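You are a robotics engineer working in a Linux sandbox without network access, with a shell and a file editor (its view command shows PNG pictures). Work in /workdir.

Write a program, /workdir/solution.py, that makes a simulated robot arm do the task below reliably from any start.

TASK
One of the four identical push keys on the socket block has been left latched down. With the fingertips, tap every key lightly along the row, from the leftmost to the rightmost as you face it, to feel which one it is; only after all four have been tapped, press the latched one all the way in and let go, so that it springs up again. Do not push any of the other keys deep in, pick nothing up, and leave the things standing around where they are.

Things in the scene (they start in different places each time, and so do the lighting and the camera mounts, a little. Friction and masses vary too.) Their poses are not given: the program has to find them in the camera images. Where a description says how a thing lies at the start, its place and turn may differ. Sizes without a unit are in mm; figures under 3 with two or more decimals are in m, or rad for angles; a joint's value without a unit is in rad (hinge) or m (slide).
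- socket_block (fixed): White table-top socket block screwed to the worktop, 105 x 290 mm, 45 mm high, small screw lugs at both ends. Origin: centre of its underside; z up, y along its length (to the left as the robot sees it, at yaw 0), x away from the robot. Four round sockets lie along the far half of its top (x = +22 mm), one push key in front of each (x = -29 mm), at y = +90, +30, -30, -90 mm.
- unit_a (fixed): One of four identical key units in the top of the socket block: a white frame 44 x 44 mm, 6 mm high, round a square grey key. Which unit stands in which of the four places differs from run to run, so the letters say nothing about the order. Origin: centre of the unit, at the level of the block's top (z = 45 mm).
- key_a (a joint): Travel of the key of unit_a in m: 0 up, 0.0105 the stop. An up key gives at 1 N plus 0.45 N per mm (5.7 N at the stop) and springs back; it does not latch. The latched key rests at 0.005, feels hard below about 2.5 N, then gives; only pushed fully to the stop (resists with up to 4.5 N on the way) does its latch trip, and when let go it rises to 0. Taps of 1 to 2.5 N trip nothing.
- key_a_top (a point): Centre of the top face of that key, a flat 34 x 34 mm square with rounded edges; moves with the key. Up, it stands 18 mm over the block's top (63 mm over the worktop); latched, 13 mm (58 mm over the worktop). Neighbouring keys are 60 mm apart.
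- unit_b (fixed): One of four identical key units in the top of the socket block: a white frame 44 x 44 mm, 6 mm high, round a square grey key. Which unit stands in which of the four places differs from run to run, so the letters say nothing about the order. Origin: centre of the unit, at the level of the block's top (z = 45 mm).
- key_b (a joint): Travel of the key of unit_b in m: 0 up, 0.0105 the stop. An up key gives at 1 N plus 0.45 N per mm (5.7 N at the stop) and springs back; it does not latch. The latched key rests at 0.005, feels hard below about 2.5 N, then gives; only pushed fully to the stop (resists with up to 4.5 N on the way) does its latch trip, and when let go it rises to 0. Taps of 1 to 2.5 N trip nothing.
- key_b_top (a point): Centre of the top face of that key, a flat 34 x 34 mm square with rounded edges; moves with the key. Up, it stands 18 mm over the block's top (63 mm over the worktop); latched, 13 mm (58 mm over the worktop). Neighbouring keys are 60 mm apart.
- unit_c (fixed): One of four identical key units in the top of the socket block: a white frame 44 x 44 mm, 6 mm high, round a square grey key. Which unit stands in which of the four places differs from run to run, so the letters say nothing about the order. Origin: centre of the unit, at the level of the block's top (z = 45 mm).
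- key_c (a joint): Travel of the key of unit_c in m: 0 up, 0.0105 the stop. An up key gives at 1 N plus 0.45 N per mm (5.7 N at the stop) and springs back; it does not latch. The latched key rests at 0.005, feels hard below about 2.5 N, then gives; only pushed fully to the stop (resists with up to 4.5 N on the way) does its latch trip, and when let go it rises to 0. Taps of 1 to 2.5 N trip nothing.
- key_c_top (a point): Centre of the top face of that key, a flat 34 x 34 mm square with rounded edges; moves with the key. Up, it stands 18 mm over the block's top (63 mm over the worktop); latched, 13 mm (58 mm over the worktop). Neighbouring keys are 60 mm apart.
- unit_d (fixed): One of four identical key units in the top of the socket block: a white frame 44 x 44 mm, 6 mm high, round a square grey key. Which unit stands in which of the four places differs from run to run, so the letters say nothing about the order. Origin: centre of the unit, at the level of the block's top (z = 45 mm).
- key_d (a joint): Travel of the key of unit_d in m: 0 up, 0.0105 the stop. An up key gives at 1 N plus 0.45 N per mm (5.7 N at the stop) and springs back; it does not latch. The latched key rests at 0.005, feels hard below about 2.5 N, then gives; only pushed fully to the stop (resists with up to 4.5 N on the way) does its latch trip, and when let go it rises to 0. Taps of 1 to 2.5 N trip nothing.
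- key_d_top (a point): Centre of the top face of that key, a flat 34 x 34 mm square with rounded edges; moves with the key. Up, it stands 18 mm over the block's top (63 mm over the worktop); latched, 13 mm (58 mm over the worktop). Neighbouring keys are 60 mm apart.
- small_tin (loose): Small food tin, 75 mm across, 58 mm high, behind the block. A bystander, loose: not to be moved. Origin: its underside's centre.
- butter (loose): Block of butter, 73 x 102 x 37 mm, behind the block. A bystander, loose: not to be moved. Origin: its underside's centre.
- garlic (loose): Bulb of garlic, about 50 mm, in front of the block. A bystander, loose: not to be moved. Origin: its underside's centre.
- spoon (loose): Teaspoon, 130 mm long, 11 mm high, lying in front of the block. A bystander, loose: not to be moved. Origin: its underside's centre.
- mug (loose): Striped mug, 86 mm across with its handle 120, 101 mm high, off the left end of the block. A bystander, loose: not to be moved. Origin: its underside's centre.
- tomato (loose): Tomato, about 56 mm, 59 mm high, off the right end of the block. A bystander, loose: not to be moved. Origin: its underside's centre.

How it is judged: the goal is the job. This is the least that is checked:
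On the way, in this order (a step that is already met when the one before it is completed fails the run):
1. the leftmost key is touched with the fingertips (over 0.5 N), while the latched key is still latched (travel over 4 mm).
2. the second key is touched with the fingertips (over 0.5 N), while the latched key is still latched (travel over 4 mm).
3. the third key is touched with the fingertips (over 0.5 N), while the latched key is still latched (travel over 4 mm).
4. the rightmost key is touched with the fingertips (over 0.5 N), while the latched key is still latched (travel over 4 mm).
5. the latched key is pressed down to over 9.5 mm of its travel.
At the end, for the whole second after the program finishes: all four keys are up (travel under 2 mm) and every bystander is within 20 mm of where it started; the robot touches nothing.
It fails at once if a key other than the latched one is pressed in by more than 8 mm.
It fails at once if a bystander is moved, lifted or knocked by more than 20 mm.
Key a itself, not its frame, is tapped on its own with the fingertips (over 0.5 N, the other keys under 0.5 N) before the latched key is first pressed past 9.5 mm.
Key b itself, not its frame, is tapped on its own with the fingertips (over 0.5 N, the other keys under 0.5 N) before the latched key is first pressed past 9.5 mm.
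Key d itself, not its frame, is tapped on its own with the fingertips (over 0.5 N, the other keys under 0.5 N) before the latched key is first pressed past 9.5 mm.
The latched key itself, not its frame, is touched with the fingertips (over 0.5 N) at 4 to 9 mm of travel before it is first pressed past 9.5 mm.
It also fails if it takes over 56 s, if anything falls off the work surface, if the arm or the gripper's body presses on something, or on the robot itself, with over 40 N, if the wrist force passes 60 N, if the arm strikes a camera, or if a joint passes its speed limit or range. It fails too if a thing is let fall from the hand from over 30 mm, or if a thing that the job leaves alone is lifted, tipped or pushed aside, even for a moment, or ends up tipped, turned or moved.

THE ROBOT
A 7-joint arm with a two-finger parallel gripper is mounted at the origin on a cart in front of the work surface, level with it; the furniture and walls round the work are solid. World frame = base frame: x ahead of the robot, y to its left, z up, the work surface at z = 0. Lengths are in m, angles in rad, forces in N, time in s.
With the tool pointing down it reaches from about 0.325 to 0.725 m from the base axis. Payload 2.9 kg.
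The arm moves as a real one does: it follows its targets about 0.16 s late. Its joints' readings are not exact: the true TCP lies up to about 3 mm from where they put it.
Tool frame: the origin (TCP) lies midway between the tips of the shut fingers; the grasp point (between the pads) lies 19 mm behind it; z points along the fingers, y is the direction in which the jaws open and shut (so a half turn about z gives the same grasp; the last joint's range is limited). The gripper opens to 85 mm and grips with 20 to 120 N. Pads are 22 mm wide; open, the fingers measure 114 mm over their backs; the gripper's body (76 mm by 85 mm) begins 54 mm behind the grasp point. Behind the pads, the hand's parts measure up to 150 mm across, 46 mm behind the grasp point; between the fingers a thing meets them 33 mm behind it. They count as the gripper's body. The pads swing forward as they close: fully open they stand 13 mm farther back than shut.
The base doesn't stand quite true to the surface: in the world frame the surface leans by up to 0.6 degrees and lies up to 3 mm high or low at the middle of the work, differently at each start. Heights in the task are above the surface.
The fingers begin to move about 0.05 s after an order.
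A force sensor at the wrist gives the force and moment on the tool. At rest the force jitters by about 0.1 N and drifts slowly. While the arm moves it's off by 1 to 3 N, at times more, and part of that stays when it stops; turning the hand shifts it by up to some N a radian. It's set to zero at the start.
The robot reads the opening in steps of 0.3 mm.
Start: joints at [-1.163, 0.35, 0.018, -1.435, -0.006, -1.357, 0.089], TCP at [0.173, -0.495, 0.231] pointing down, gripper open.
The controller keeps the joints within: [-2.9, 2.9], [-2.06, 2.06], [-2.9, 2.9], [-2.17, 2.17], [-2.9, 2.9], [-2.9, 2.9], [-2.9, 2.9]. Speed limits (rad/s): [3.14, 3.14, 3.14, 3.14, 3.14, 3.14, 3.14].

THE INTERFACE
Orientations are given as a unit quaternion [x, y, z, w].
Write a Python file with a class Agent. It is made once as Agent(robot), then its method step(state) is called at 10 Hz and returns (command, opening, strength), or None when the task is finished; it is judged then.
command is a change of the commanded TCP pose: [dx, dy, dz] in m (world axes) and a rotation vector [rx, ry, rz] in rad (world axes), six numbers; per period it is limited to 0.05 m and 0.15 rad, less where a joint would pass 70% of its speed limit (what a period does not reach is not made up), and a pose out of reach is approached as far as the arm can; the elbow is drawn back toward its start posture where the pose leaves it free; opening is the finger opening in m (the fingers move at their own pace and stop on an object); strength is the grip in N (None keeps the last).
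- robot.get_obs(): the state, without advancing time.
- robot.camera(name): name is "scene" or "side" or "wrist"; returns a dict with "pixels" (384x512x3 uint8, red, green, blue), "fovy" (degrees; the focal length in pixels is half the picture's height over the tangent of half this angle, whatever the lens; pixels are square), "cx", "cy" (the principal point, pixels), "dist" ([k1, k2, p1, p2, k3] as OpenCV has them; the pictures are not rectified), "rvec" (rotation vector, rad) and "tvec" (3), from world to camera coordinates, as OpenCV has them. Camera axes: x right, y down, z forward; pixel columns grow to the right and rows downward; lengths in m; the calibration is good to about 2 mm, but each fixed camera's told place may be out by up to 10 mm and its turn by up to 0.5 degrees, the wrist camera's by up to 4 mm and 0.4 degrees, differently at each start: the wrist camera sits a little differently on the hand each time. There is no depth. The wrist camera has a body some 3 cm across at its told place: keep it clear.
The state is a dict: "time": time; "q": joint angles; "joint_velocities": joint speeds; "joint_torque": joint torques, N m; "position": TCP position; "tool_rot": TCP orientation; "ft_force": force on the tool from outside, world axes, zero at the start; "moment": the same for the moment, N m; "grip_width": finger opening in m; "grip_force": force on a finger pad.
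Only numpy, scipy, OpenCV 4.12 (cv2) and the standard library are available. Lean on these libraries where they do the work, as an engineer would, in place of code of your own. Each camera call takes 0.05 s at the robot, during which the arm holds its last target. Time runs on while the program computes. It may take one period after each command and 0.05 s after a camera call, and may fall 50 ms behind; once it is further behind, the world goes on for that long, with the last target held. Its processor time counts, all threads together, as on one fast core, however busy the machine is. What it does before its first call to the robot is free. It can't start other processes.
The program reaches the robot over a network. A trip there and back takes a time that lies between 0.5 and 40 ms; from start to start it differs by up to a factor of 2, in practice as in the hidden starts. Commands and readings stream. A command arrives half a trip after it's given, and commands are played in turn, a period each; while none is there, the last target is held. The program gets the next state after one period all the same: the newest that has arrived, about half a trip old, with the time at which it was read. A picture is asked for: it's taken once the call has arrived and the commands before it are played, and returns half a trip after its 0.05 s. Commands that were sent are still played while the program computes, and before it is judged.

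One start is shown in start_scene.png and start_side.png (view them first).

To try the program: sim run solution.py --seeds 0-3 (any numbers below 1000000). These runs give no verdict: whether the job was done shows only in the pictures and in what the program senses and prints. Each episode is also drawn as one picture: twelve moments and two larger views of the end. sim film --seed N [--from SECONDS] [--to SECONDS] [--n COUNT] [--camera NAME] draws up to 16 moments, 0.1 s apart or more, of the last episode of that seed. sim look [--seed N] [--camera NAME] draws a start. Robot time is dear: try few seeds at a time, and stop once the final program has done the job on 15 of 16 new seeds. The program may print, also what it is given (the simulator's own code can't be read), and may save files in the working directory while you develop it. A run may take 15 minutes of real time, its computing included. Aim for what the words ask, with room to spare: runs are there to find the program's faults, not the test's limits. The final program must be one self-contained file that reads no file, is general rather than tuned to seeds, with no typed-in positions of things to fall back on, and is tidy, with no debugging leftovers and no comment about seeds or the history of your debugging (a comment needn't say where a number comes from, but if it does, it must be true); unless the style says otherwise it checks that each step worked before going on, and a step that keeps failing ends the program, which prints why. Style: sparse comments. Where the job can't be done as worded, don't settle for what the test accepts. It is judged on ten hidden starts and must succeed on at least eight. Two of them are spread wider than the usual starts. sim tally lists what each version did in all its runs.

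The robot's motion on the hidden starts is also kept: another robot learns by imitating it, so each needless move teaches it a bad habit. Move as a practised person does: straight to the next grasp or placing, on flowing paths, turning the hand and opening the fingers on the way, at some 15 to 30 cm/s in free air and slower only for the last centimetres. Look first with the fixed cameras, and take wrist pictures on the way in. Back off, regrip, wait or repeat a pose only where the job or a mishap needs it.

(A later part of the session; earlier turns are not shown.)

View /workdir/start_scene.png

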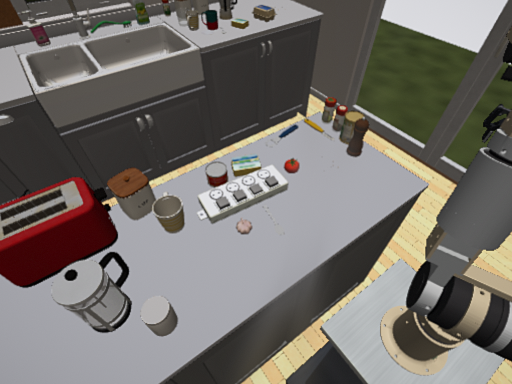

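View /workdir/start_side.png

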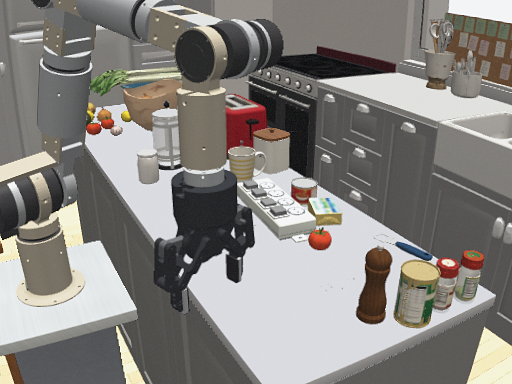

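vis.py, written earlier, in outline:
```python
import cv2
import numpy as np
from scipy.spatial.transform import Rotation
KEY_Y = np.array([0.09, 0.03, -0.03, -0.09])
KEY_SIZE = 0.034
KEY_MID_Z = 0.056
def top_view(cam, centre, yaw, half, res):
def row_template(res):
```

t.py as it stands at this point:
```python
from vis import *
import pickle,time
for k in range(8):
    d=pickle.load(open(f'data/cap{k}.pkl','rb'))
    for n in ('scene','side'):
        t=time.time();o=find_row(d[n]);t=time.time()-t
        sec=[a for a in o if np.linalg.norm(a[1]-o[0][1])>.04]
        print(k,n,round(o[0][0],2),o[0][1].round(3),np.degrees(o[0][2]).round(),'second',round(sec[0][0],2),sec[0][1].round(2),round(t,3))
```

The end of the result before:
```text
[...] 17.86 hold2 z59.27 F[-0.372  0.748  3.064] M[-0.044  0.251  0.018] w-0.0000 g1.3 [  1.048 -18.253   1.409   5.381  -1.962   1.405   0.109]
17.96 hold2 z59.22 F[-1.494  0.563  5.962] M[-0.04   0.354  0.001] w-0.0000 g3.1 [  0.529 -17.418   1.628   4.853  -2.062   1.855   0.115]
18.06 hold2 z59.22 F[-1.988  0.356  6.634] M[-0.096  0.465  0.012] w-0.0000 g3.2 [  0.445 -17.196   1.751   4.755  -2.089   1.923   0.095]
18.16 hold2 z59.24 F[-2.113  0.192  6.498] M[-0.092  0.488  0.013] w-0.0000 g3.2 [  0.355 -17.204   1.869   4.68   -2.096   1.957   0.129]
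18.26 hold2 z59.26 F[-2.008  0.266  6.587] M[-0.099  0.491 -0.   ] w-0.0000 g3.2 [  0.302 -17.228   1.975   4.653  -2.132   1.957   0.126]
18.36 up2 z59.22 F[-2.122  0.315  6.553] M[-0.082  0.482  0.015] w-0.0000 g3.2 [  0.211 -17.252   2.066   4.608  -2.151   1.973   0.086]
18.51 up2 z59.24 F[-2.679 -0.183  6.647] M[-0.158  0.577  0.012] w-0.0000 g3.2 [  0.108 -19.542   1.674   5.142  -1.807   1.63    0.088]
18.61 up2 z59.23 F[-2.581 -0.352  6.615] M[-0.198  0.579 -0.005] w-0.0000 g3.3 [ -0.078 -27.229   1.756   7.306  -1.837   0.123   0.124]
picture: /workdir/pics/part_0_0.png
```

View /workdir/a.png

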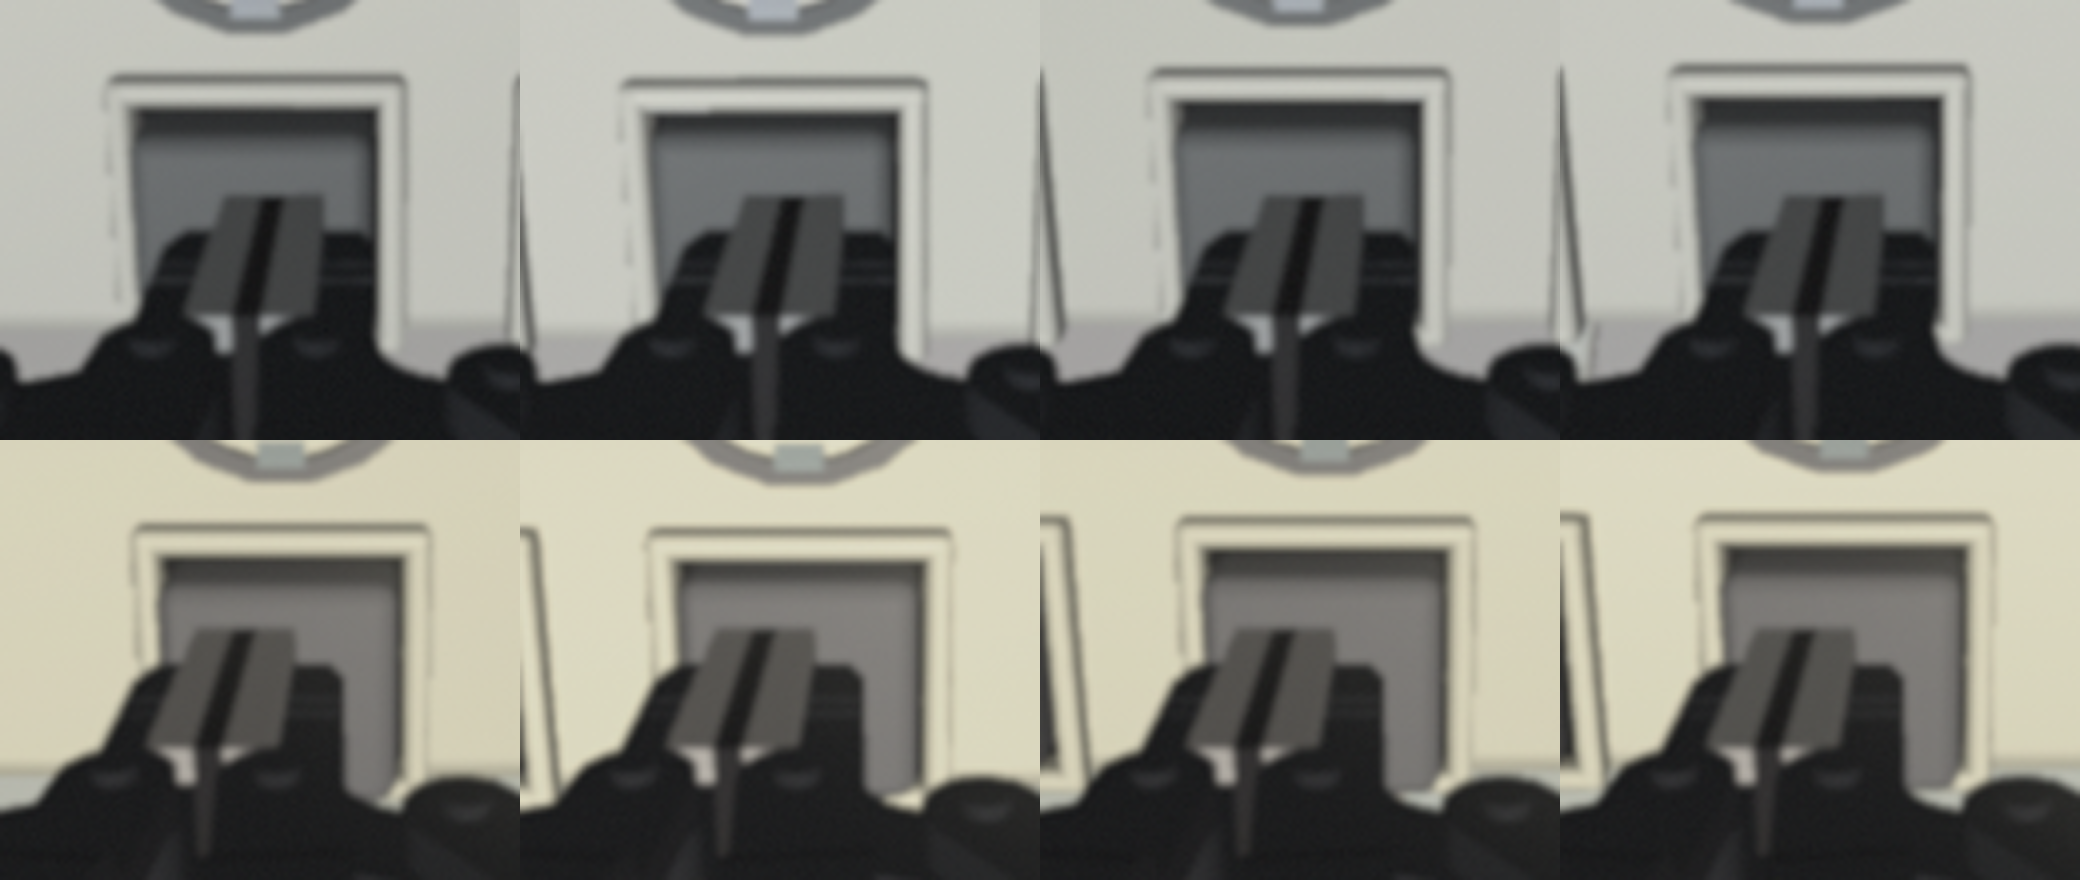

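```bash
cd /workdir; cat > t.py <<'E'
from vis import *
import pickle,time,glob
np.set_printoptions(precision=4,suppress=True,linewidth=200)
for k in range(8):
    st=pickle.load(open(f'data/cap{k}.pkl','rb'))['st'];print(st['position'],st['q'],Rotation.from_quat(st['tool_rot']).as_euler('xyz',degrees=True))
for f,c,yaw in zip(sorted(glob.glob('data/probe*')),([.4435,-.1336],[.5426,.1512]),(-.314,.262)):
    log,pics=pickle.load(open(f,'rb'))
    print(log[0][0]['position'],log[1][0]['position'],log[75][0]['position']-log[75][1],Rotation.from_quat(log[75][0]['tool_rot']).as_euler('xyz',degrees=True),log[75][0]['q'])
    g=np.array([l[0]['grip_force'] for l in log[:75]]);print('free g',g.max(),[round(l[0]['grip_width'],3) for l in log[:15]])
    for cam,st in pics[:4]:
        res=.0015;t=row_template(res);out=[];t0=time.time()
        for y in yaw+np.radians(np.arange(-4,4.1,1)):
            view,m=top_view(cam,c,y,(.06,.155),res)
            _,b,_,(cc,r)=cv2.minMaxLoc(cv2.matchTemplate(view,t,cv2.TM_CCOEFF_NORMED))
            out.append((b,m@[cc+t.shape[1]//2,r+t.shape[0]//2,1],y))
        print(max(out,key=lambda o:o[0]),st['position'],time.time()-t0)
E
python3 t.py
```

```text
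[ 0.1777 -0.4944  0.231 ] [-1.1589  0.3498  0.0223 -1.4348 -0.0062 -1.3567  0.0907] [-179.9092   -0.0157  -70.3212]
[ 0.178  -0.4947  0.2284] [-1.1588  0.3547  0.0224 -1.4348 -0.006  -1.3558  0.0909] [-179.9122    0.2107  -70.3289]
[ 0.1738 -0.496   0.231 ] [-1.1672  0.3498  0.0223 -1.4348 -0.0059 -1.356   0.0905] [-179.8852   -0.0521  -70.7901]
[ 0.1742 -0.4931  0.2286] [-1.1642  0.3498  0.0223 -1.4413 -0.0062 -1.3563  0.0905] [-179.9369    0.3345  -70.6084]
[ 0.1768 -0.4922  0.2285] [-1.159   0.3498  0.0222 -1.4413 -0.0058 -1.3562  0.0906] [-179.9162    0.3306  -70.3247]
[ 0.174  -0.4929  0.2256] [-1.1672  0.3549  0.0222 -1.4415 -0.001  -1.3562  0.0904] [-179.6731    0.6534  -70.8437]
[ 0.1737 -0.496   0.231 ] [-1.1673  0.3498  0.0223 -1.4348 -0.006  -1.3562  0.0906] [-179.8943   -0.044   -70.7951]
[ 0.1782 -0.4916  0.2283] [-1.1589  0.3498  0.0223 -1.4413 -0.0011 -1.356   0.0906] [-179.6544    0.3442  -70.3743]
[ 0.1742 -0.4931  0.2286] [ 0.1741 -0.4931  0.2287] [-0.0007 -0.0024  0.004 ] [179.9393  -0.3304 -17.0965] [-0.0286  0.4145  0.0219 -1.8195 -0.0146 -0.9025  0.2989]
free g 0.0 [0.086, 0.08, 0.066, 0.052, 0.036, 0.02, 0.005, 0.0, 0.0, 0.0, 0.0, 0.0, 0.0, 0.0, 0.0]
(0.7345688343048096, array([ 0.4525, -0.1348]), np.float64(-0.2965467074800567)) [ 0.3651 -0.2403  0.1844] 0.010856151580810547
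(0.8467628359794617, array([ 0.4525, -0.1348]), np.float64(-0.2965467074800567)) [ 0.3955 -0.1988  0.1756] 0.008287668228149414
(0.8591746687889099, array([ 0.4525, -0.1348]), np.float64(-0.2965467074800567)) [ 0.4193 -0.1651  0.1672] 0.008326053619384766
(0.8714187741279602, array([ 0.453 , -0.1334]), np.float64(-0.2965467074800567)) [ 0.4428 -0.1366  0.1628] 0.008536100387573242
[ 0.1738 -0.496   0.231 ] [ 0.1739 -0.496   0.2312] [-0.0003  0.0006  0.0016] [179.8894   0.0494  15.0845] [ 0.4372  0.586   0.1053 -1.5399 -0.0701 -1.0208  0.2985]
free g 0.0 [0.086, 0.08, 0.066, 0.052, 0.036, 0.02, 0.005, 0.0, 0.0, 0.0, 0.0, 0.0, 0.0, 0.0, 0.0]
(0.2101321518421173, array([0.5448, 0.1487]), np.float64(0.24454670748005672)) [ 0.4301 -0.0389  0.183 ] 0.008411169052124023
(0.6087394952774048, array([0.541, 0.146]), np.float64(0.27945329251994333)) [0.4754 0.0321 0.1746] 0.007972478866577148
(0.8448770046234131, array([0.5415, 0.1494]), np.float64(0.262)) [0.5109 0.0978 0.168 ] 0.007916688919067383
(0.8543635010719299, array([0.5412, 0.1508]), np.float64(0.262)) [0.5424 0.1511 0.1604] 0.007855415344238281
```

```bash
cd /workdir; cat > solution.py <<'E'
"""Tap the four keys of the socket block from left to right, then release the latched one."""
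from collections import namedtuple

import cv2
import numpy as np
from scipy.interpolate import BPoly
from scipy.spatial.transform import Rotation

cv2.setNumThreads(1)

DT = 0.1
LAG_STEPS = 1.3             # periods by which the reading trails the last target
GRIP = 20.0

KEY_PITCH = 0.06
KEY_Y = KEY_PITCH * np.array([1.5, 0.5, -0.5, -1.5])
KEY_SIZE = 0.034
KEY_TOP = 0.063
KEY_MID_Z = 0.056           # half way up the part of a key that shows above its frame
LATCH_DEPTH = 0.005
STROKE = 0.0105

REACH = (0.325, 0.725)
MIN_MATCH = 0.45
LOOK_DISTANCE = 0.08        # the wrist picture is taken this far short of the first key

CRUISE = 0.28
ACCEL = 0.45
TAP_SPEED = 0.005
PRESS_SPEED = 0.012
LIFT_SPEED = 0.015
HOP_HEIGHT = 0.016
FIRST_MARGIN = 0.007        # the first key's height is uncertain by about this much
MARGIN = 0.003

PAD_TOUCH = 0.2
WRIST_TOUCH = 1.5
HARD_TAP = 2.0
STOP_FORCE = 6.5
MAX_FORCE = 25.0

Row = namedtuple("Row", "score centre yaw")
Tap = namedtuple("Tap", "height force")


class Failure(Exception):
    pass


def top_view(cam, centre, yaw, half_size, res):
    """Grey view from above with the row's direction along its columns, and its pixel-to-world map."""
    f = cam["pixels"].shape[0] / 2 / np.tan(np.radians(cam["fovy"]) / 2)
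    intrinsics = np.array([[f, 0, cam["cx"]], [0, f, cam["cy"]], [0, 0, 1]])
    rows, cols = (round(h / res) for h in half_size)
    c, s = res * np.cos(yaw), res * np.sin(yaw)
    to_world = np.array([[-s, c, centre[0]], [c, s, centre[1]], [0, 0, KEY_MID_Z]])
    to_world[:, 2] -= to_world[:, :2] @ [cols, rows]
    to_cam = Rotation.from_rotvec(cam["rvec"]).as_matrix() @ to_world
    to_cam[:, 2] += cam["tvec"]
    u, v = cv2.initUndistortRectifyMap(intrinsics, np.asarray(cam["dist"]), np.eye(3), np.linalg.inv(to_cam),
                                       (2 * cols + 1, 2 * rows + 1), cv2.CV_32FC1)
    grey = cv2.cvtColor(cam["pixels"], cv2.COLOR_RGB2GRAY)
    return cv2.remap(grey, u, v, cv2.INTER_LINEAR), to_world[:2]


def find_row(cam, centre, yaws, half_size, res):
    """Best place and turn for four dark squares in a row on a light ground."""
    pitch = round(KEY_PITCH / res)
    half = pitch // 2
    edge = np.clip((KEY_SIZE / 2 - res * np.abs(np.arange(-half, half + 1))) / 0.005 + 0.7, 0, 1)
    template = np.uint8(255 * (1 - np.outer(edge, edge)))
    found = []
    for yaw in yaws:
        view, to_world = top_view(cam, centre, yaw, half_size, res)
        match = cv2.matchTemplate(view, template, cv2.TM_CCOEFF_NORMED)
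        width = match.shape[1] - 3 * pitch
        keys = np.stack([match[:, i * pitch:i * pitch + width] for i in range(4)])
        _, score, _, (col, row) = cv2.minMaxLoc((keys.mean(0) + keys.min(0)) / 2)
        found.append(Row(score, to_world @ [col + half + 1.5 * pitch, row + half, 1], yaw))
    return max(found, key=lambda r: r.score)


def search_row(cam):
    return find_row(cam, (np.mean(REACH), 0), np.radians(np.arange(-60, 61, 3)), (0.34, 0.56), 0.004)


def refine_row(cam, row):
    return find_row(cam, row.centre, row.yaw + np.radians(np.arange(-5, 6)), (0.07, 0.16), 0.0015)


def key_xy(row, index):
    return row.centre + KEY_Y[index] * np.array([-np.sin(row.yaw), np.cos(row.yaw)])


def pointing_down(yaw):
    return Rotation.from_euler("xz", [np.pi, yaw])


def ease(u):
    u = np.clip(u, 0, 1)
    return u ** 3 * (10 - 15 * u + 6 * u * u)


def swoop(start, end):
    """One point per period of a curve that stays high and ends straight down at tap speed."""
    above = np.array([*end[:2], end[2] + 0.13])
    control = np.array([start, (start + above) / 2, above, end])
    points = BPoly(control[:, None], [0, 1])(np.linspace(0, 1, 400))
    arc = np.r_[0, np.cumsum(np.linalg.norm(np.diff(points, axis=0), axis=1))]
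    done, speed, path = 0.0, 0.0, []
    while done < arc[-1]:
        left = arc[-1] - done
        speed = min(speed + ACCEL * DT, CRUISE, np.sqrt(ACCEL * left) + TAP_SPEED, left / 0.22 + TAP_SPEED)
        done += speed * DT
        path.append([np.interp(done, arc, axis) for axis in points.T])
    return np.array(path)


class Agent:
    def __init__(self, robot):
        self.robot = robot
        self.plan = self.run()
        self.state = None
        self.target = None
        self.turn = None
        self.last_move = np.zeros(3)
        self.row = None

    def step(self, state):
        self.state = state
        command = next(self.plan, None)
        return None if command is None else (command, 0.0, GRIP)

    def run(self):
        self.target = np.array(self.state["position"])
        self.turn = Rotation.from_quat(self.state["tool_rot"])
        try:
            self.locate()
            yield from self.approach()
            taps = yield from self.tap_row()
            latched = self.pick_latched(taps)
            yield from self.release(latched, taps[latched].height)
            print(f"Key {latched + 1} from the left was latched and is up again.")
        except Failure as why:
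            print(f"Stopped: {why}.")
        yield from self.withdraw()

    def go(self, target, turn=None):
        turn = self.turn if turn is None else turn
        self.last_move = target - self.target
        command = np.r_[self.last_move, (turn * self.turn.inv()).as_rotvec()]
        self.target, self.turn = np.array(target), turn
        return command

    def go_up(self, speed):
        return self.go(self.target + [0, 0, speed * DT])

    def tracking_error(self):
        return self.state["position"] - (self.target - LAG_STEPS * self.last_move)

    def height(self):
        return self.state["position"][2]

    def wrist_force(self):
        return self.state["ft_force"][2]

    def pads_touch(self):
        return self.state["grip_force"] > PAD_TOUCH

    def locate(self):
        for name in ("scene", "side"):
            row = search_row(self.robot.camera(name))
            if row.score >= MIN_MATCH:
                self.row = row
                return
        raise Failure("the fixed cameras do not show the row of keys")

    def approach(self):
        """Swoop onto the leftmost key, correcting the aim from a wrist picture on the way."""
        path = swoop(self.target, np.array([*key_xy(self.row, 0), KEY_TOP + FIRST_MARGIN]))
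        look = np.argmax(np.linalg.norm(path[:, :2] - path[-1, :2], axis=1) < LOOK_DISTANCE) + 1
        errors = []
        start_turn = self.turn
        rotation = (pointing_down(self.row.yaw) * start_turn.inv()).as_rotvec()
        for i, point in enumerate(path[:look], 1):
            yield self.go(point, Rotation.from_rotvec(rotation * ease(i / (look + 3))) * start_turn)
            errors.append(self.tracking_error()[2])

        for _ in range(3):
            row = refine_row(self.robot.camera("wrist"), self.row)
            if row.score >= MIN_MATCH:
                break
            yield self.go(self.target)
        else:
            raise Failure("the wrist camera does not show the row of keys")

        # The start reading is some mm off the controller's own target; this takes that out of the height.
        sag = np.array([0, 0, np.median(errors)])
        self.target += sag
        shift = np.r_[key_xy(row, 0) - key_xy(self.row, 0), 0] - sag
        self.row = row
        start_turn = self.turn
        rotation = (pointing_down(row.yaw) * start_turn.inv()).as_rotvec()
        for i, point in enumerate(path[look:], 1):
            share = np.sin(np.pi / 2 * min(i / 7, 1))
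            yield self.go(point + sag + shift * share, Rotation.from_rotvec(rotation * share) * start_turn)

    def hop(self, index, height, clear):
        """Arc over keys of height `clear` and arrive at `height` over a key, sinking at tap speed."""
        start = self.target.copy()
        across = key_xy(self.row, index) - start[:2]
        distance = np.linalg.norm(across)
        if distance > KEY_PITCH / 2:
            travel = 0.55 + distance / 0.24
            apex = clear + HOP_HEIGHT
        else:
            travel = 0.5
            apex = height + MARGIN
        steps = round((travel + 0.35) / DT)
        times = [0, 0.4, max(0.41, steps * DT - 0.7), steps * DT]
        z = BPoly.from_derivatives(times, [[start[2], max(self.last_move[2], 0) / DT], [apex, 0], [apex, 0],
                                           [height, -TAP_SPEED]])
        for t in DT * np.arange(1, steps + 1):
            yield self.go(np.array([*(start[:2] + across * ease((t - 0.05) / travel)), z(t)]))

    def feel(self, floor):
        """Sink until the fingertips touch; returns the height of the touch and the force reading before it."""
        free = [self.wrist_force()]
        while not self.pads_touch():
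            if len(free) > 3 and self.wrist_force() - np.median(free[-6:]) > WRIST_TOUCH:
                break
            if self.height() < floor:
                raise Failure("there is no key under the fingertips")
            free.append(self.wrist_force())
            yield self.go_up(-TAP_SPEED)
        return self.height(), np.median(free[-6:])

    def tap(self, floor):
        height, zero = yield from self.feel(floor)
        error = self.tracking_error()
        force = self.wrist_force() - zero
        yield self.go_up(0)
        force = max(force, self.wrist_force() - zero)
        return Tap(height, force), error

    def tap_row(self):
        taps = []
        top = KEY_TOP
        for index in range(4):
            if taps:
                yield from self.hop(index, top + MARGIN, top)
            tap, error = yield from self.tap(top - LATCH_DEPTH - (MARGIN if taps else FIRST_MARGIN + 0.002))
            if not taps:
                self.target += error
            # A key that feels hard is the latched one, so its neighbour stands higher.
            top = tap.height + (LATCH_DEPTH if tap.force > HARD_TAP or top - tap.height > 0.003 and taps else 0)
            taps.append(tap)
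            print(f"Key {index + 1}: touched at {1000 * tap.height:.1f} mm with {tap.force:.1f} N.")
        return taps

    @staticmethod
    def pick_latched(taps):
        heights = np.array([tap.height for tap in taps])
        latched = int(np.argmin(heights))
        gap = np.delete(heights, latched).min() - heights[latched]
        if gap < LATCH_DEPTH / 2:
            raise Failure("no key feels clearly lower than the others")
        return latched

    def release(self, index, height):
        stop = height - (STROKE - LATCH_DEPTH)
        for _ in range(2):
            yield from self.hop(index, height + MARGIN, height + LATCH_DEPTH)
            zero = self.wrist_force()
            while self.target[2] > stop + 0.001:
                yield self.go_up(-PRESS_SPEED)
                if self.wrist_force() - zero > MAX_FORCE:
                    raise Failure("the key jams")
            while self.wrist_force() - zero < STOP_FORCE and self.target[2] > stop - 0.003:
                yield self.go_up(-TAP_SPEED)
            yield self.go_up(0)
            while self.height() < height + 0.002:
                yield self.go_up(LIFT_SPEED)
            if self.pads_touch():
                return
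        raise Failure("the key stays latched")

    def withdraw(self):
        if self.target[2] < KEY_TOP + 0.05:
            rise = BPoly.from_derivatives([0, 0.7], [[self.target[2], max(self.last_move[2], 0) / DT],
                                                     [KEY_TOP + 0.07, 0]])
            for t in DT * np.arange(1, 8):
                yield self.go(np.array([*self.target[:2], rise(t)]))
E
cat > tail.py <<'E'

import pickle, sys
_A=Agent
class Agent(_A):
    def __init__(s,r):
        s.log=[];s.pics=[]
        class R:
            def camera(_,n):
                c=r.camera(n);s.pics.append((n,c));return c
        super().__init__(R())
    def step(s,st):
        c=super().step(st)
        g=s.plan;names=[]
        while g is not None and getattr(g,'gi_code',None):
            names.append(g.gi_code.co_name);g=g.gi_yieldfrom
        s.log.append((st,s.target.copy(),names[-1]))
        if c is None:
            n='%d_%d'%tuple(np.round(s.row.centre*1000)) if s.row else 'none'
            print('log',n,'row',s.row)
            pickle.dump((s.log,s.pics,s.row),open(f'/workdir/data/run_{n}.pkl','wb'))
        return c
E
cat > show.py <<'E'
import pickle,sys,numpy as np
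from collections import namedtuple
class U(pickle.Unpickler):
    def find_class(s,m,n):
        return namedtuple('Row','score centre yaw') if n=='Row' else super().find_class(m,n)
def load(n): return U(open(n,'rb')).load()
if __name__=='__main__':
    log,pics,row=load(f'data/run_{sys.argv[1]}.pkl')
    for st,p,tag in log:
        if float(sys.argv[2])<=st['time']<=float(sys.argv[3]):
            print(f"{st['time']:.2f} {tag} c{p[2]*1e3:.1f} z{st['position'][2]*1e3:.2f} e{np.round((st['position']-p)[:2]*1e3,1)} F{np.round(st['ft_force'],1)} g{st['grip_force']:.2f}")
E
sed -i 's/s.pics,s.row)/s.pics,tuple(s.row or ()))/' tail.py
cat > t.py <<'E'
from solution import *
import pickle,time,glob
for k in range(8):
    d=pickle.load(open(f'data/cap{k}.pkl','rb'))
    for n in('scene','side'):
        t=time.time();r=search_row(d[n]);t=time.time()-t
        c=dict(d[n]);c['pixels']=c['pixels'].copy()
        f=192/np.tan(np.radians(c['fovy'])/2)
        uv=cv2.projectPoints(np.array([[*r.centre,.056]]),c['rvec'],c['tvec'],np.array([[f,0,c['cx']],[0,f,c['cy']],[0,0,1]]),c['dist'])[0].ravel()
        cv2.circle(c['pixels'],tuple(uv.astype(int).tolist()),25,(170,170,170),-1)
        print(k,n,round(r.score,2),r.centre.round(3),round(np.degrees(r.yaw)),round(t,3),'masked',round(search_row(c).score,2))
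for f,c,yaw in zip(sorted(glob.glob('data/probe*')),([.4435,-.1336],[.5426,.1512]),(-.314,.262)):
    for cam,st in pickle.load(open(f,'rb'))[1][:4]:
        t=time.time();print(refine_row(cam,Row(0,np.array(c),yaw)),time.time()-t)
p=swoop(np.array([.173,-.495,.231]),np.array([.52,.15,.07]));print(np.c_[p,np.r_[0,np.linalg.norm(np.diff(p,axis=0),axis=1)*10]].round(3))
E
python3 t.py
```

```text
0 scene 0.81 [0.573 0.072] -15 0.051 masked 0.45
0 side 0.7 [0.593 0.067] -15 0.044 masked 0.43
1 scene 0.77 [ 0.521 -0.082] 3 0.044 masked 0.42
1 side 0.42 [ 0.469 -0.197] 6 0.044 masked 0.42
2 scene 0.79 [0.542 0.152] 15 0.039 masked 0.42
2 side 0.44 [ 0.636 -0.443] 39 0.038 masked 0.42
3 scene 0.82 [ 0.443 -0.135] -18 0.044 masked 0.42
3 side 0.44 [ 0.441 -0.145] -15 0.043 masked 0.42
4 scene 0.75 [0.499 0.17 ] -6 0.039 masked 0.42
4 side 0.43 [ 0.634 -0.434] 39 0.039 masked 0.43
5 scene 0.78 [ 0.483 -0.016] -15 0.044 masked 0.43
5 side 0.41 [ 0.554 -0.397] -39 0.044 masked 0.39
6 scene 0.74 [0.592 0.1  ] -6 0.039 masked 0.4
6 side 0.59 [0.593 0.108] -6 0.038 masked 0.43
7 scene 0.77 [0.539 0.122] -12 0.044 masked 0.44
7 side 0.43 [ 0.633 -0.428] 36 0.043 masked 0.42
Row(score=0.7292598485946655, centre=array([ 0.45210716, -0.13622997]), yaw=np.float64(-0.2965467074800567)) 0.00556492805480957
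Row(score=0.8387774229049683, centre=array([ 0.45254549, -0.13479545]), yaw=np.float64(-0.2965467074800567)) 0.004889726638793945
Row(score=0.8514851331710815, centre=array([ 0.45254549, -0.13479545]), yaw=np.float64(-0.2965467074800567)) 0.0048182010650634766
Row(score=0.85765141248703, centre=array([ 0.45298382, -0.13336092]), yaw=np.float64(-0.2965467074800567)) 0.004866361618041992
Row(score=0.21474672853946686, centre=array([0.52695327, 0.14046782]), yaw=np.float64(0.27945329251994333)) 0.005249738693237305
Row(score=0.6046669483184814, centre=array([0.54270527, 0.14501624]), yaw=np.float64(0.262)) 0.005003690719604492
Row(score=0.8420482277870178, centre=array([0.54153971, 0.14936267]), yaw=np.float64(0.262)) 0.004923343658447266
Row(score=0.8433891534805298, centre=array([0.54115119, 0.15081148]), yaw=np.float64(0.262)) 0.004983186721801758
[[ 0.175 -0.491  0.231  0.   ]
 [ 0.179 -0.483  0.23   0.09 ]
 [ 0.186 -0.471  0.23   0.135]
 [ 0.194 -0.455  0.229  0.18 ]
 [ 0.205 -0.436  0.228  0.225]
 [ 0.218 -0.412  0.227  0.27 ]
 [ 0.231 -0.387  0.226  0.28 ]
 [ 0.244 -0.363  0.224  0.28 ]
 [ 0.257 -0.338  0.223  0.28 ]
 [ 0.271 -0.313  0.221  0.28 ]
 [ 0.284 -0.289  0.22   0.28 ]
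 [ 0.297 -0.264  0.218  0.28 ]
 [ 0.31  -0.24   0.216  0.28 ]
 [ 0.324 -0.215  0.214  0.28 ]
 [ 0.337 -0.19   0.212  0.28 ]
 [ 0.35  -0.166  0.209  0.28 ]
 [ 0.363 -0.141  0.207  0.28 ]
 [ 0.377 -0.117  0.204  0.28 ]
 [ 0.39  -0.092  0.2    0.28 ]
 [ 0.403 -0.068  0.196  0.28 ]
 [ 0.416 -0.043  0.192  0.28 ]
 [ 0.429 -0.019  0.187  0.28 ]
 [ 0.442  0.005  0.181  0.28 ]
 [ 0.455  0.029  0.175  0.28 ]
 [ 0.468  0.053  0.167  0.28 ]
 [ 0.48   0.075  0.158  0.271]
 [ 0.49   0.095  0.148  0.247]
 [ 0.5    0.112  0.137  0.223]
 [ 0.507  0.126  0.125  0.198]
 [ 0.513  0.136  0.112  0.173]
 [ 0.517  0.144  0.1    0.148]
 [ 0.519  0.148  0.088  0.123]
 [ 0.52   0.149  0.08   0.09 ]
 [ 0.52   0.15   0.075  0.049]
 [ 0.52   0.15   0.072  0.027]
 [ 0.52   0.15   0.071  0.015]
 [ 0.52   0.15   0.07   0.007]]
```

```bash
cd /workdir; sed -i 's/^MIN_MATCH = .*/MIN_MATCH = 0.55/' solution.py; cat solution.py tail.py > dev.py; sim run dev.py --seeds 2-3; f=$(ls -t data/run_* | head -1); f=${f#data/run_}; python3 show.py ${f%.pkl} 1.8 60
```

```text
seed 2: ran (17.7 s)
  peaks (forces smoothed over 0.04 s; joint_speed as a share of its limit): {'wrist_N': 9.82, 'joint_speed': 0.16}
  printed:
    Key 1: touched at 61.3 mm with 1.1 N.
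    Key 2: touched at 60.8 mm with 1.0 N.
    Key 3: touched at 60.6 mm with 0.9 N.
    Key 4: touched at 55.4 mm with 2.0 N.
    Key 4 from the left was latched and is up again.
    log 583_57 row Row(score=0.7204241752624512, centre=array([0.58320325, 0.05687382]), yaw=np.float64(-0.2617993877991494))
seed 3: ran (17.8 s)
  peaks (forces smoothed over 0.04 s; joint_speed as a share of its limit): {'wrist_N': 10.1, 'joint_speed': 0.15}
  printed:
    Key 1: touched at 58.5 mm with 1.1 N.
    Key 2: touched at 58.2 mm with 1.1 N.
    Key 3: touched at 58.1 mm with 1.0 N.
    Key 4: touched at 53.3 mm with 2.1 N.
    Key 4 from the left was latched and is up again.
    log 525_-90 row Row(score=0.6616332530975342, centre=array([ 0.52456243, -0.08969704]), yaw=np.float64(0.0349065850398866))
seed 2 drawn, picture: /workdir/pics/film_12_2.png
seed 3 drawn, picture: /workdir/pics/film_12_3.png
2 run
1.85 approach c184.2 z204.27 e[-41.  -57.5] F[-0.4 -1.3  0. ] g0.00
1.95 approach c176.9 z199.03 e[-41.5 -56.8] F[ 0.4 -1.7 -0. ] g0.00
2.05 approach c168.2 z191.65 e[-43.5 -55.7] F[-1.6  0.  -0.7] g0.00
2.15 approach c158.2 z184.49 e[-42.8 -53.3] F[-0.9 -0.   0.4] g0.00
2.25 approach c150.3 z176.62 e[-40.9 -47.1] F[0.3 0.1 0.2] g0.00
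2.40 approach c137.1 z164.88 e[-34.2 -33.8] F[-0.4 -0.6  1.2] g0.00
2.50 approach c123.2 z155.51 e[-32.2 -31. ] F[-0.5 -0.6 -0.1] g0.00
2.60 approach c109.2 z143.85 e[-28.  -25.9] F[-0.4  0.3 -0.8] g0.00
2.70 approach c96.1 z130.79 e[-22.4 -17.8] F[ 0.3  0.1 -1.2] g0.00
2.80 approach c84.9 z117.30 e[-16.9  -9.4] F[-0.2 -0.3 -0.6] g0.00
2.90 approach c77.6 z103.85 e[-11.7  -3.3] F[-0.5  0.2 -1. ] g0.00
3.00 approach c73.6 z91.57 e[-7.9 -0.5] F[-0.4  0.1 -0.9] g0.00
3.10 approach c71.5 z82.56 e[-5.5 -0.5] F[-1.  -0.3 -0.8] g0.00
3.20 approach c70.3 z76.76 e[-4.1 -1.6] F[-0.2 -0.2 -0.6] g0.00
3.30 approach c70.0 z73.24 e[-3.5 -3. ] F[-0.2 -0.3 -0.5] g0.00
3.40 feel c69.5 z70.84 e[-4.  -3.3] F[-0.5 -0.4 -0.6] g0.00
3.50 feel c69.0 z69.24 e[-4.7 -2.5] F[-0.4 -0.3 -0.3] g0.00
3.60 feel c68.5 z68.00 e[-5.5 -1.9] F[-0.5 -0.  -0.2] g0.00
3.70 feel c68.0 z67.47 e[-5.5 -1.5] F[-0.5 -0.2 -0.5] g0.00
3.80 feel c67.5 z67.16 e[-5.  -1.1] F[-0.4 -0.  -0.4] g0.00
3.90 feel c67.0 z66.75 e[-4.7 -0.3] F[-0.4 -0.1 -0.3] g0.00
4.00 feel c66.5 z66.26 e[-4.4  1.2] F[-0.2  0.7 -0.3] g0.00
4.10 feel c66.0 z65.84 e[-4.4  0.5] F[-0.5 -0.2 -0.1] g0.00
4.20 feel c65.5 z65.37 e[-4.5 -0.2] F[-0.1 -0.1 -0.2] g0.00
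4.30 feel c65.0 z64.90 e[-4.5 -0.4] F[-0.3 -0.  -0.1] g0.00
4.40 feel c64.5 z64.40 e[-4.5 -0.6] F[-0.5 -0.2 -0.1] g0.00
4.50 feel c64.0 z63.90 e[-4.5 -0.7] F[-0.7 -0.1 -0.1] g0.00
4.60 feel c63.5 z63.41 e[-4.5 -0.8] F[-0.5 -0.2 -0. ] g0.00
4.70 feel c63.0 z62.92 e[-4.5 -0.8] F[-0.6  0.   0.1] g0.00
4.80 feel c62.5 z62.43 e[-4.5 -0.8] F[-0.6 -0.  -0.4] g0.00
4.90 feel c62.0 z61.94 e[-4.5 -0.8] F[-0.8  0.1 -0.2] g0.00
5.00 feel c61.5 z61.44 e[-4.5 -0.8] F[-0.7 -0.  -0.4] g0.00
5.10 feel c61.0 z60.95 e[-4.5 -0.8] F[-0.4 -0.2 -0.2] g0.00
5.20 feel c60.5 z60.43 e[-4.5 -0.8] F[-0.4 -0.1 -0.4] g0.00
5.30 feel c60.0 z59.93 e[-4.5 -0.8] F[-0.4  0.1 -0.5] g0.00
5.40 feel c59.5 z59.44 e[-4.5 -0.8] F[-0.4  0.  -0.3] g0.00
5.50 feel c59.0 z58.93 e[-4.5 -0.8] F[-0.4 -0.1 -0.5] g0.00
5.60 tap c59.0 z58.54 e[-4.5 -0.8] F[-0.5 -0.   0.4] g0.39
5.70 hop c60.5 z58.11 e[-0.   0.1] F[-0.5  0.1  0.6] g0.48
5.80 hop c66.2 z58.16 e[-0.3  3. ] F[-0.3  0.   0.4] g0.47
5.90 hop c71.9 z58.96 e[-1.1 10.6] F[-0.4  0.3 -0.6] g0.00
6.00 hop c74.5 z60.74 e[-3. 21.] F[-0.7  0.2 -1.1] g0.00
6.10 hop c74.0 z65.58 e[-3.7 30.1] F[-0.1  0.3 -0.3] g0.00
6.20 hop c72.3 z70.10 e[-3.4 32. ] F[-0.6 -0.5  0. ] g0.00
6.30 hop c69.9 z72.72 e[-2.7 26.9] F[-0.6  0.  -0.1] g0.00
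6.40 hop c67.3 z74.94 e[-0.9 16.8] F[ 0.1  0.3 -0.3] g0.00
6.50 hop c64.7 z73.25 e[-0.8  5.7] F[-0.5 -0.2 -0. ] g0.00
6.60 hop c62.6 z70.17 e[-2.2 -3.3] F[-0.5 -0.9  0.5] g0.00
6.70 hop c61.5 z66.93 e[-1.  -2.1] F[-0.6 -0.5 -0.3] g0.00
6.80 feel c61.0 z64.48 e[1.  2.2] F[-0.3 -0.2 -0.5] g0.00
6.90 feel c60.5 z62.90 e[1.5 3.1] F[-0.3 -0.  -0.8] g0.00
7.00 feel c60.0 z61.99 e[1.2 0.9] F[-0.3 -0.3 -0.3] g0.00
7.10 feel c59.5 z61.29 e[ 1.  -0.2] F[-0.3 -0.3 -0.3] g0.00
7.20 feel c59.0 z60.69 e[ 0.9 -0.5] F[-0.4 -0.3 -0.3] g0.00
7.30 feel c58.5 z60.15 e[ 0.9 -0.3] F[-0.3 -0.3 -0.5] g0.00
7.40 feel c58.0 z59.68 e[ 1.  -0.2] F[-0.5 -0.3 -0.5] g0.00
7.50 feel c57.5 z59.17 e[ 1.  -0.1] F[-0.3 -0.3 -0.4] g0.00
7.60 feel c57.0 z58.65 e[ 1. -0.] F[-0.4 -0.4 -0.3] g0.00
7.70 tap c57.0 z58.25 e[ 1. -0.] F[-0.5 -0.3  0.5] g0.43
7.80 hop c59.7 z57.75 e[1.  0.1] F[-0.3 -0.6  0.7] g0.54
7.90 hop c65.6 z57.58 e[0.8 2.9] F[ 0.5 -0.3  1. ] g0.57
8.00 hop c71.6 z57.61 e[ 0.1 10.7] F[ 1.2 -0.2  1. ] g0.57
8.10 hop c74.2 z58.12 e[-3.8 23. ] F[-0.1 -0.2 -0.3] g0.44
8.20 hop c73.7 z63.48 e[-3.7 31.7] F[-1.  -0.1 -0.6] g0.00
8.30 hop c72.0 z68.77 e[-2.4 32.9] F[-0.8  0.3  0.8] g0.00
8.40 hop c69.6 z72.08 e[-1.5 27.5] F[-0.7 -1.2  0.2] g0.00
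8.50 hop c67.0 z74.56 e[-0.1 17.1] F[-0.  -0.4  0.5] g0.00
8.60 hop c64.4 z72.78 e[-0.6  5.9] F[ 0. -0. -0.] g0.00
8.70 hop c62.4 z69.76 e[-2.9 -2.6] F[-0.9 -1.3 -0.2] g0.00
8.80 hop c61.2 z66.44 e[-1.8 -0.7] F[-0.7 -0.1 -0.7] g0.00
8.90 feel c60.7 z64.25 e[0.1 2.1] F[-0.3 -0.4 -0.7] g0.00
9.00 feel c60.2 z62.78 e[1.1 2.2] F[ 0.1 -0.6 -0.5] g0.00
9.10 feel c59.7 z61.93 e[1.1 0.2] F[-0.1 -0.  -0.5] g0.00
9.20 feel c59.2 z61.39 e[ 1.2 -1. ] F[-0.5 -0.2 -0.4] g0.00
9.30 feel c58.7 z60.96 e[ 1.4 -1.3] F[-0.6 -0.1 -0.1] g0.00
9.40 feel c58.2 z60.30 e[ 1.4 -1.3] F[-0.6 -0.3 -0.2] g0.00
9.50 feel c57.7 z59.34 e[ 0.7 -0.9] F[-0.3 -0.4 -0.1] g0.00
9.60 feel c57.2 z58.61 e[ 0.4 -0.6] F[-0.5 -0.2 -0.1] g0.00
9.70 tap c57.2 z58.14 e[ 0.4 -0.5] F[-0.5 -0.4  0.6] g0.41
9.80 hop c59.9 z57.66 e[ 0.3 -0.4] F[-0.3 -0.6  0.8] g0.52
9.90 hop c65.7 z57.56 e[0.3 2.4] F[-0.5 -0.7  1. ] g0.54
10.00 hop c71.5 z57.52 e[-0.  10.3] F[ 0.7 -0.4  0.5] g0.55
10.10 hop c74.1 z58.07 e[-3.1 23.1] F[ 0.2  0.1 -0.6] g0.41
10.20 hop c73.6 z63.32 e[-2.6 34.3] F[-0.4  1.3 -0.2] g0.00
10.30 hop c71.9 z68.65 e[-1.7 34.4] F[-0.6 -0.4  0. ] g0.00
10.40 hop c69.5 z73.30 e[-0.6 28.4] F[-0.4  0.4 -0.7] g0.00
10.50 hop c66.9 z74.64 e[ 0.3 17.6] F[-1.  -0.3  0.6] g0.00
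10.60 hop c64.3 z72.27 e[-0.7  6. ] F[-0.2 -0.5 -0.4] g0.00
10.70 hop c62.3 z69.24 e[-3.1 -2.7] F[-0.8 -1.8 -0.5] g0.00
10.80 hop c61.1 z66.07 e[-1.9 -1. ] F[-0.7  0.6 -0.6] g0.00
10.90 feel c60.6 z63.98 e[0.1 1.5] F[-0.6 -0.6 -0.4] g0.00
11.00 feel c60.1 z62.68 e[1.  1.6] F[-0.3 -0.9 -0.4] g0.00
11.10 feel c59.6 z61.91 e[ 1. -0.] F[-0.2 -0.2 -0.4] g0.00
11.20 feel c59.1 z61.37 e[ 1.3 -0.5] F[-0.2 -0.1 -0.3] g0.00
11.30 feel c58.6 z60.92 e[ 1.7 -0.2] F[-0.4 -0.3 -0.7] g0.00
11.40 feel c58.1 z60.16 e[1.6 0.1] F[-0.4 -0.1 -0.7] g0.00
11.50 feel c57.6 z59.21 e[1.1 0.6] F[-0.6 -0.  -0.7] g0.00
11.60 feel c57.1 z58.48 e[0.8 0.9] F[-0.5 -0.2 -0.6] g0.00
11.70 feel c56.6 z57.79 e[0.6 1.2] F[-0.5 -0.2 -0.5] g0.00
11.80 feel c56.1 z57.25 e[0.5 1.1] F[-0.6 -0.1 -0.6] g0.00
11.90 feel c55.6 z56.73 e[0.2 0.5] F[-0.3 -0.2 -0.5] g0.00
12.00 feel c55.1 z56.24 e[0.1 0.1] F[-0.2  0.1 -0.5] g0.00
12.10 feel c54.6 z55.72 e[-0.1 -0.1] F[-0.5 -0.2 -0.4] g0.00
12.20 feel c54.1 z55.19 e[0.  0.1] F[-0.5 -0.1 -0.5] g0.00
12.30 feel c53.6 z54.66 e[0.  0.1] F[-0.4 -0.1 -0.4] g0.00
12.40 feel c53.1 z54.16 e[-0.   0.1] F[-0.3 -0.2 -0.2] g0.00
12.50 feel c52.6 z53.68 e[0.  0.1] F[-0.3 -0.2 -0.3] g0.00
12.60 tap c52.6 z53.25 e[-0.   0.1] F[-0.4  0.4  0.8] g0.59
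12.70 hop c53.7 z53.10 e[-0.  0.] F[-0.5  0.4  1.7] g1.10
12.80 hop c55.9 z52.97 e[-0.   0.1] F[-0.5  0.3  1.7] g1.13
12.90 hop c58.2 z52.97 e[0.  0.1] F[-0.5  0.3  1.7] g1.13
13.00 hop c59.3 z52.93 e[-0.   0.1] F[-0.1  0.2  1.8] g1.13
13.10 hop c58.9 z53.03 e[-0.8  0.3] F[ 1.5 -0.4  1.8] g1.12
13.20 hop c58.0 z53.52 e[-2.9  0.7] F[-0.8  0.  -0.7] g0.00
13.30 hop c57.0 z54.56 e[-3.2  0.7] F[-0.5 -0.3 -0.4] g0.00
13.40 hop c56.3 z55.58 e[-2.4  0.5] F[-0.3 -0.2 -0.3] g0.00
13.50 release c55.1 z55.90 e[-2.1  0.4] F[-0.2 -0.1 -0.5] g0.00
13.60 release c53.9 z55.89 e[-1.5  0.1] F[-0.3 -0.4 -1. ] g0.00
13.70 release c52.7 z55.87 e[-0.4  0.1] F[-0.3 -0.  -0.4] g0.00
13.80 release c51.5 z55.90 e[ 0.5 -0.2] F[-0.6 -0.2 -0.1] g0.00
13.90 release c50.3 z55.89 e[ 1.4 -0.4] F[-0.5 -0.2 -0.5] g0.00
14.00 release c49.1 z55.81 e[ 2.3 -0.6] F[-0.5  0.   0.2] g0.00
14.10 release c47.9 z54.29 e[ 2.6 -0.7] F[-0.7  0.1 -0.3] g0.00
14.20 release c47.4 z52.43 e[ 2.7 -0.7] F[-0.2  0.2  2.1] g1.29
14.30 release c46.9 z50.57 e[ 2.7 -0.7] F[ 1.6 -0.2  2.8] g1.65
14.40 release c46.4 z49.37 e[ 2.6 -0.7] F[ 3.3 -1.1  3.3] g1.85
14.50 release c45.9 z48.18 e[ 1.8 -0.5] F[ 2.9 -0.8  3.5] g1.95
14.60 release c45.9 z47.71 e[ 1.4 -0.3] F[ 1.8 -0.5  7.2] g3.71
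14.70 release c47.4 z47.64 e[ 1.5 -0.4] F[1.2 0.  8.1] g4.24
14.80 release c48.9 z47.59 e[ 1.5 -0.4] F[1.1 0.1 8.9] g4.65
14.90 release c50.4 z47.56 e[ 1.5 -0.4] F[ 0.9 -0.1  8.9] g4.71
15.00 release c51.9 z47.57 e[ 1.4 -0.4] F[1.  0.1 8.9] g4.70
15.10 release c53.4 z47.61 e[ 1.4 -0.4] F[ 3.2 -0.8  8. ] g4.20
15.20 release c54.9 z47.69 e[ 1.3 -0.3] F[ 5.7 -1.6  7.2] g3.80
15.30 release c56.4 z47.81 e[ 0.4 -0.1] F[ 5.2 -1.6  6.4] g3.41
15.40 release c57.9 z48.44 e[-0.8  0.2] F[ 4.5 -1.2  5.2] g2.86
15.50 release c59.4 z49.33 e[-1.7  0.4] F[ 4.1 -1.1  4.5] g2.51
15.60 release c60.9 z50.95 e[-2.2  0.5] F[ 3.1 -1.   3.2] g2.05
15.70 release c62.4 z53.75 e[-2.4  0.6] F[ 2.7 -0.9  2.3] g1.37
15.80 withdraw c67.4 z56.46 e[-2.4  0.6] F[ 1.3 -0.6  1.1] g0.75
15.90 withdraw c77.9 z59.06 e[-2.6  0.6] F[-0.7 -0.1 -0.7] g0.00
16.00 withdraw c91.6 z63.84 e[-2.2  0.6] F[ 0.1 -0.3 -1. ] g0.00
16.10 withdraw c106.3 z72.79 e[-1.3  0.4] F[-0.7  0.  -1.5] g0.00
16.20 withdraw c119.6 z85.02 e[-0.5  0.3] F[-0.2  0.  -0.5] g0.00
16.30 withdraw c129.3 z98.75 e[-0.1  0.3] F[-0.3 -0.4  0.3] g0.00
16.40 withdraw c133.0 z112.12 e[ 0.2 -0. ] F[-1.  -0.5 -0. ] g0.00
16.50 run c133.0 z122.79 e[ 0.3 -0.1] F[-0.6 -0.2  0. ] g0.00
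```

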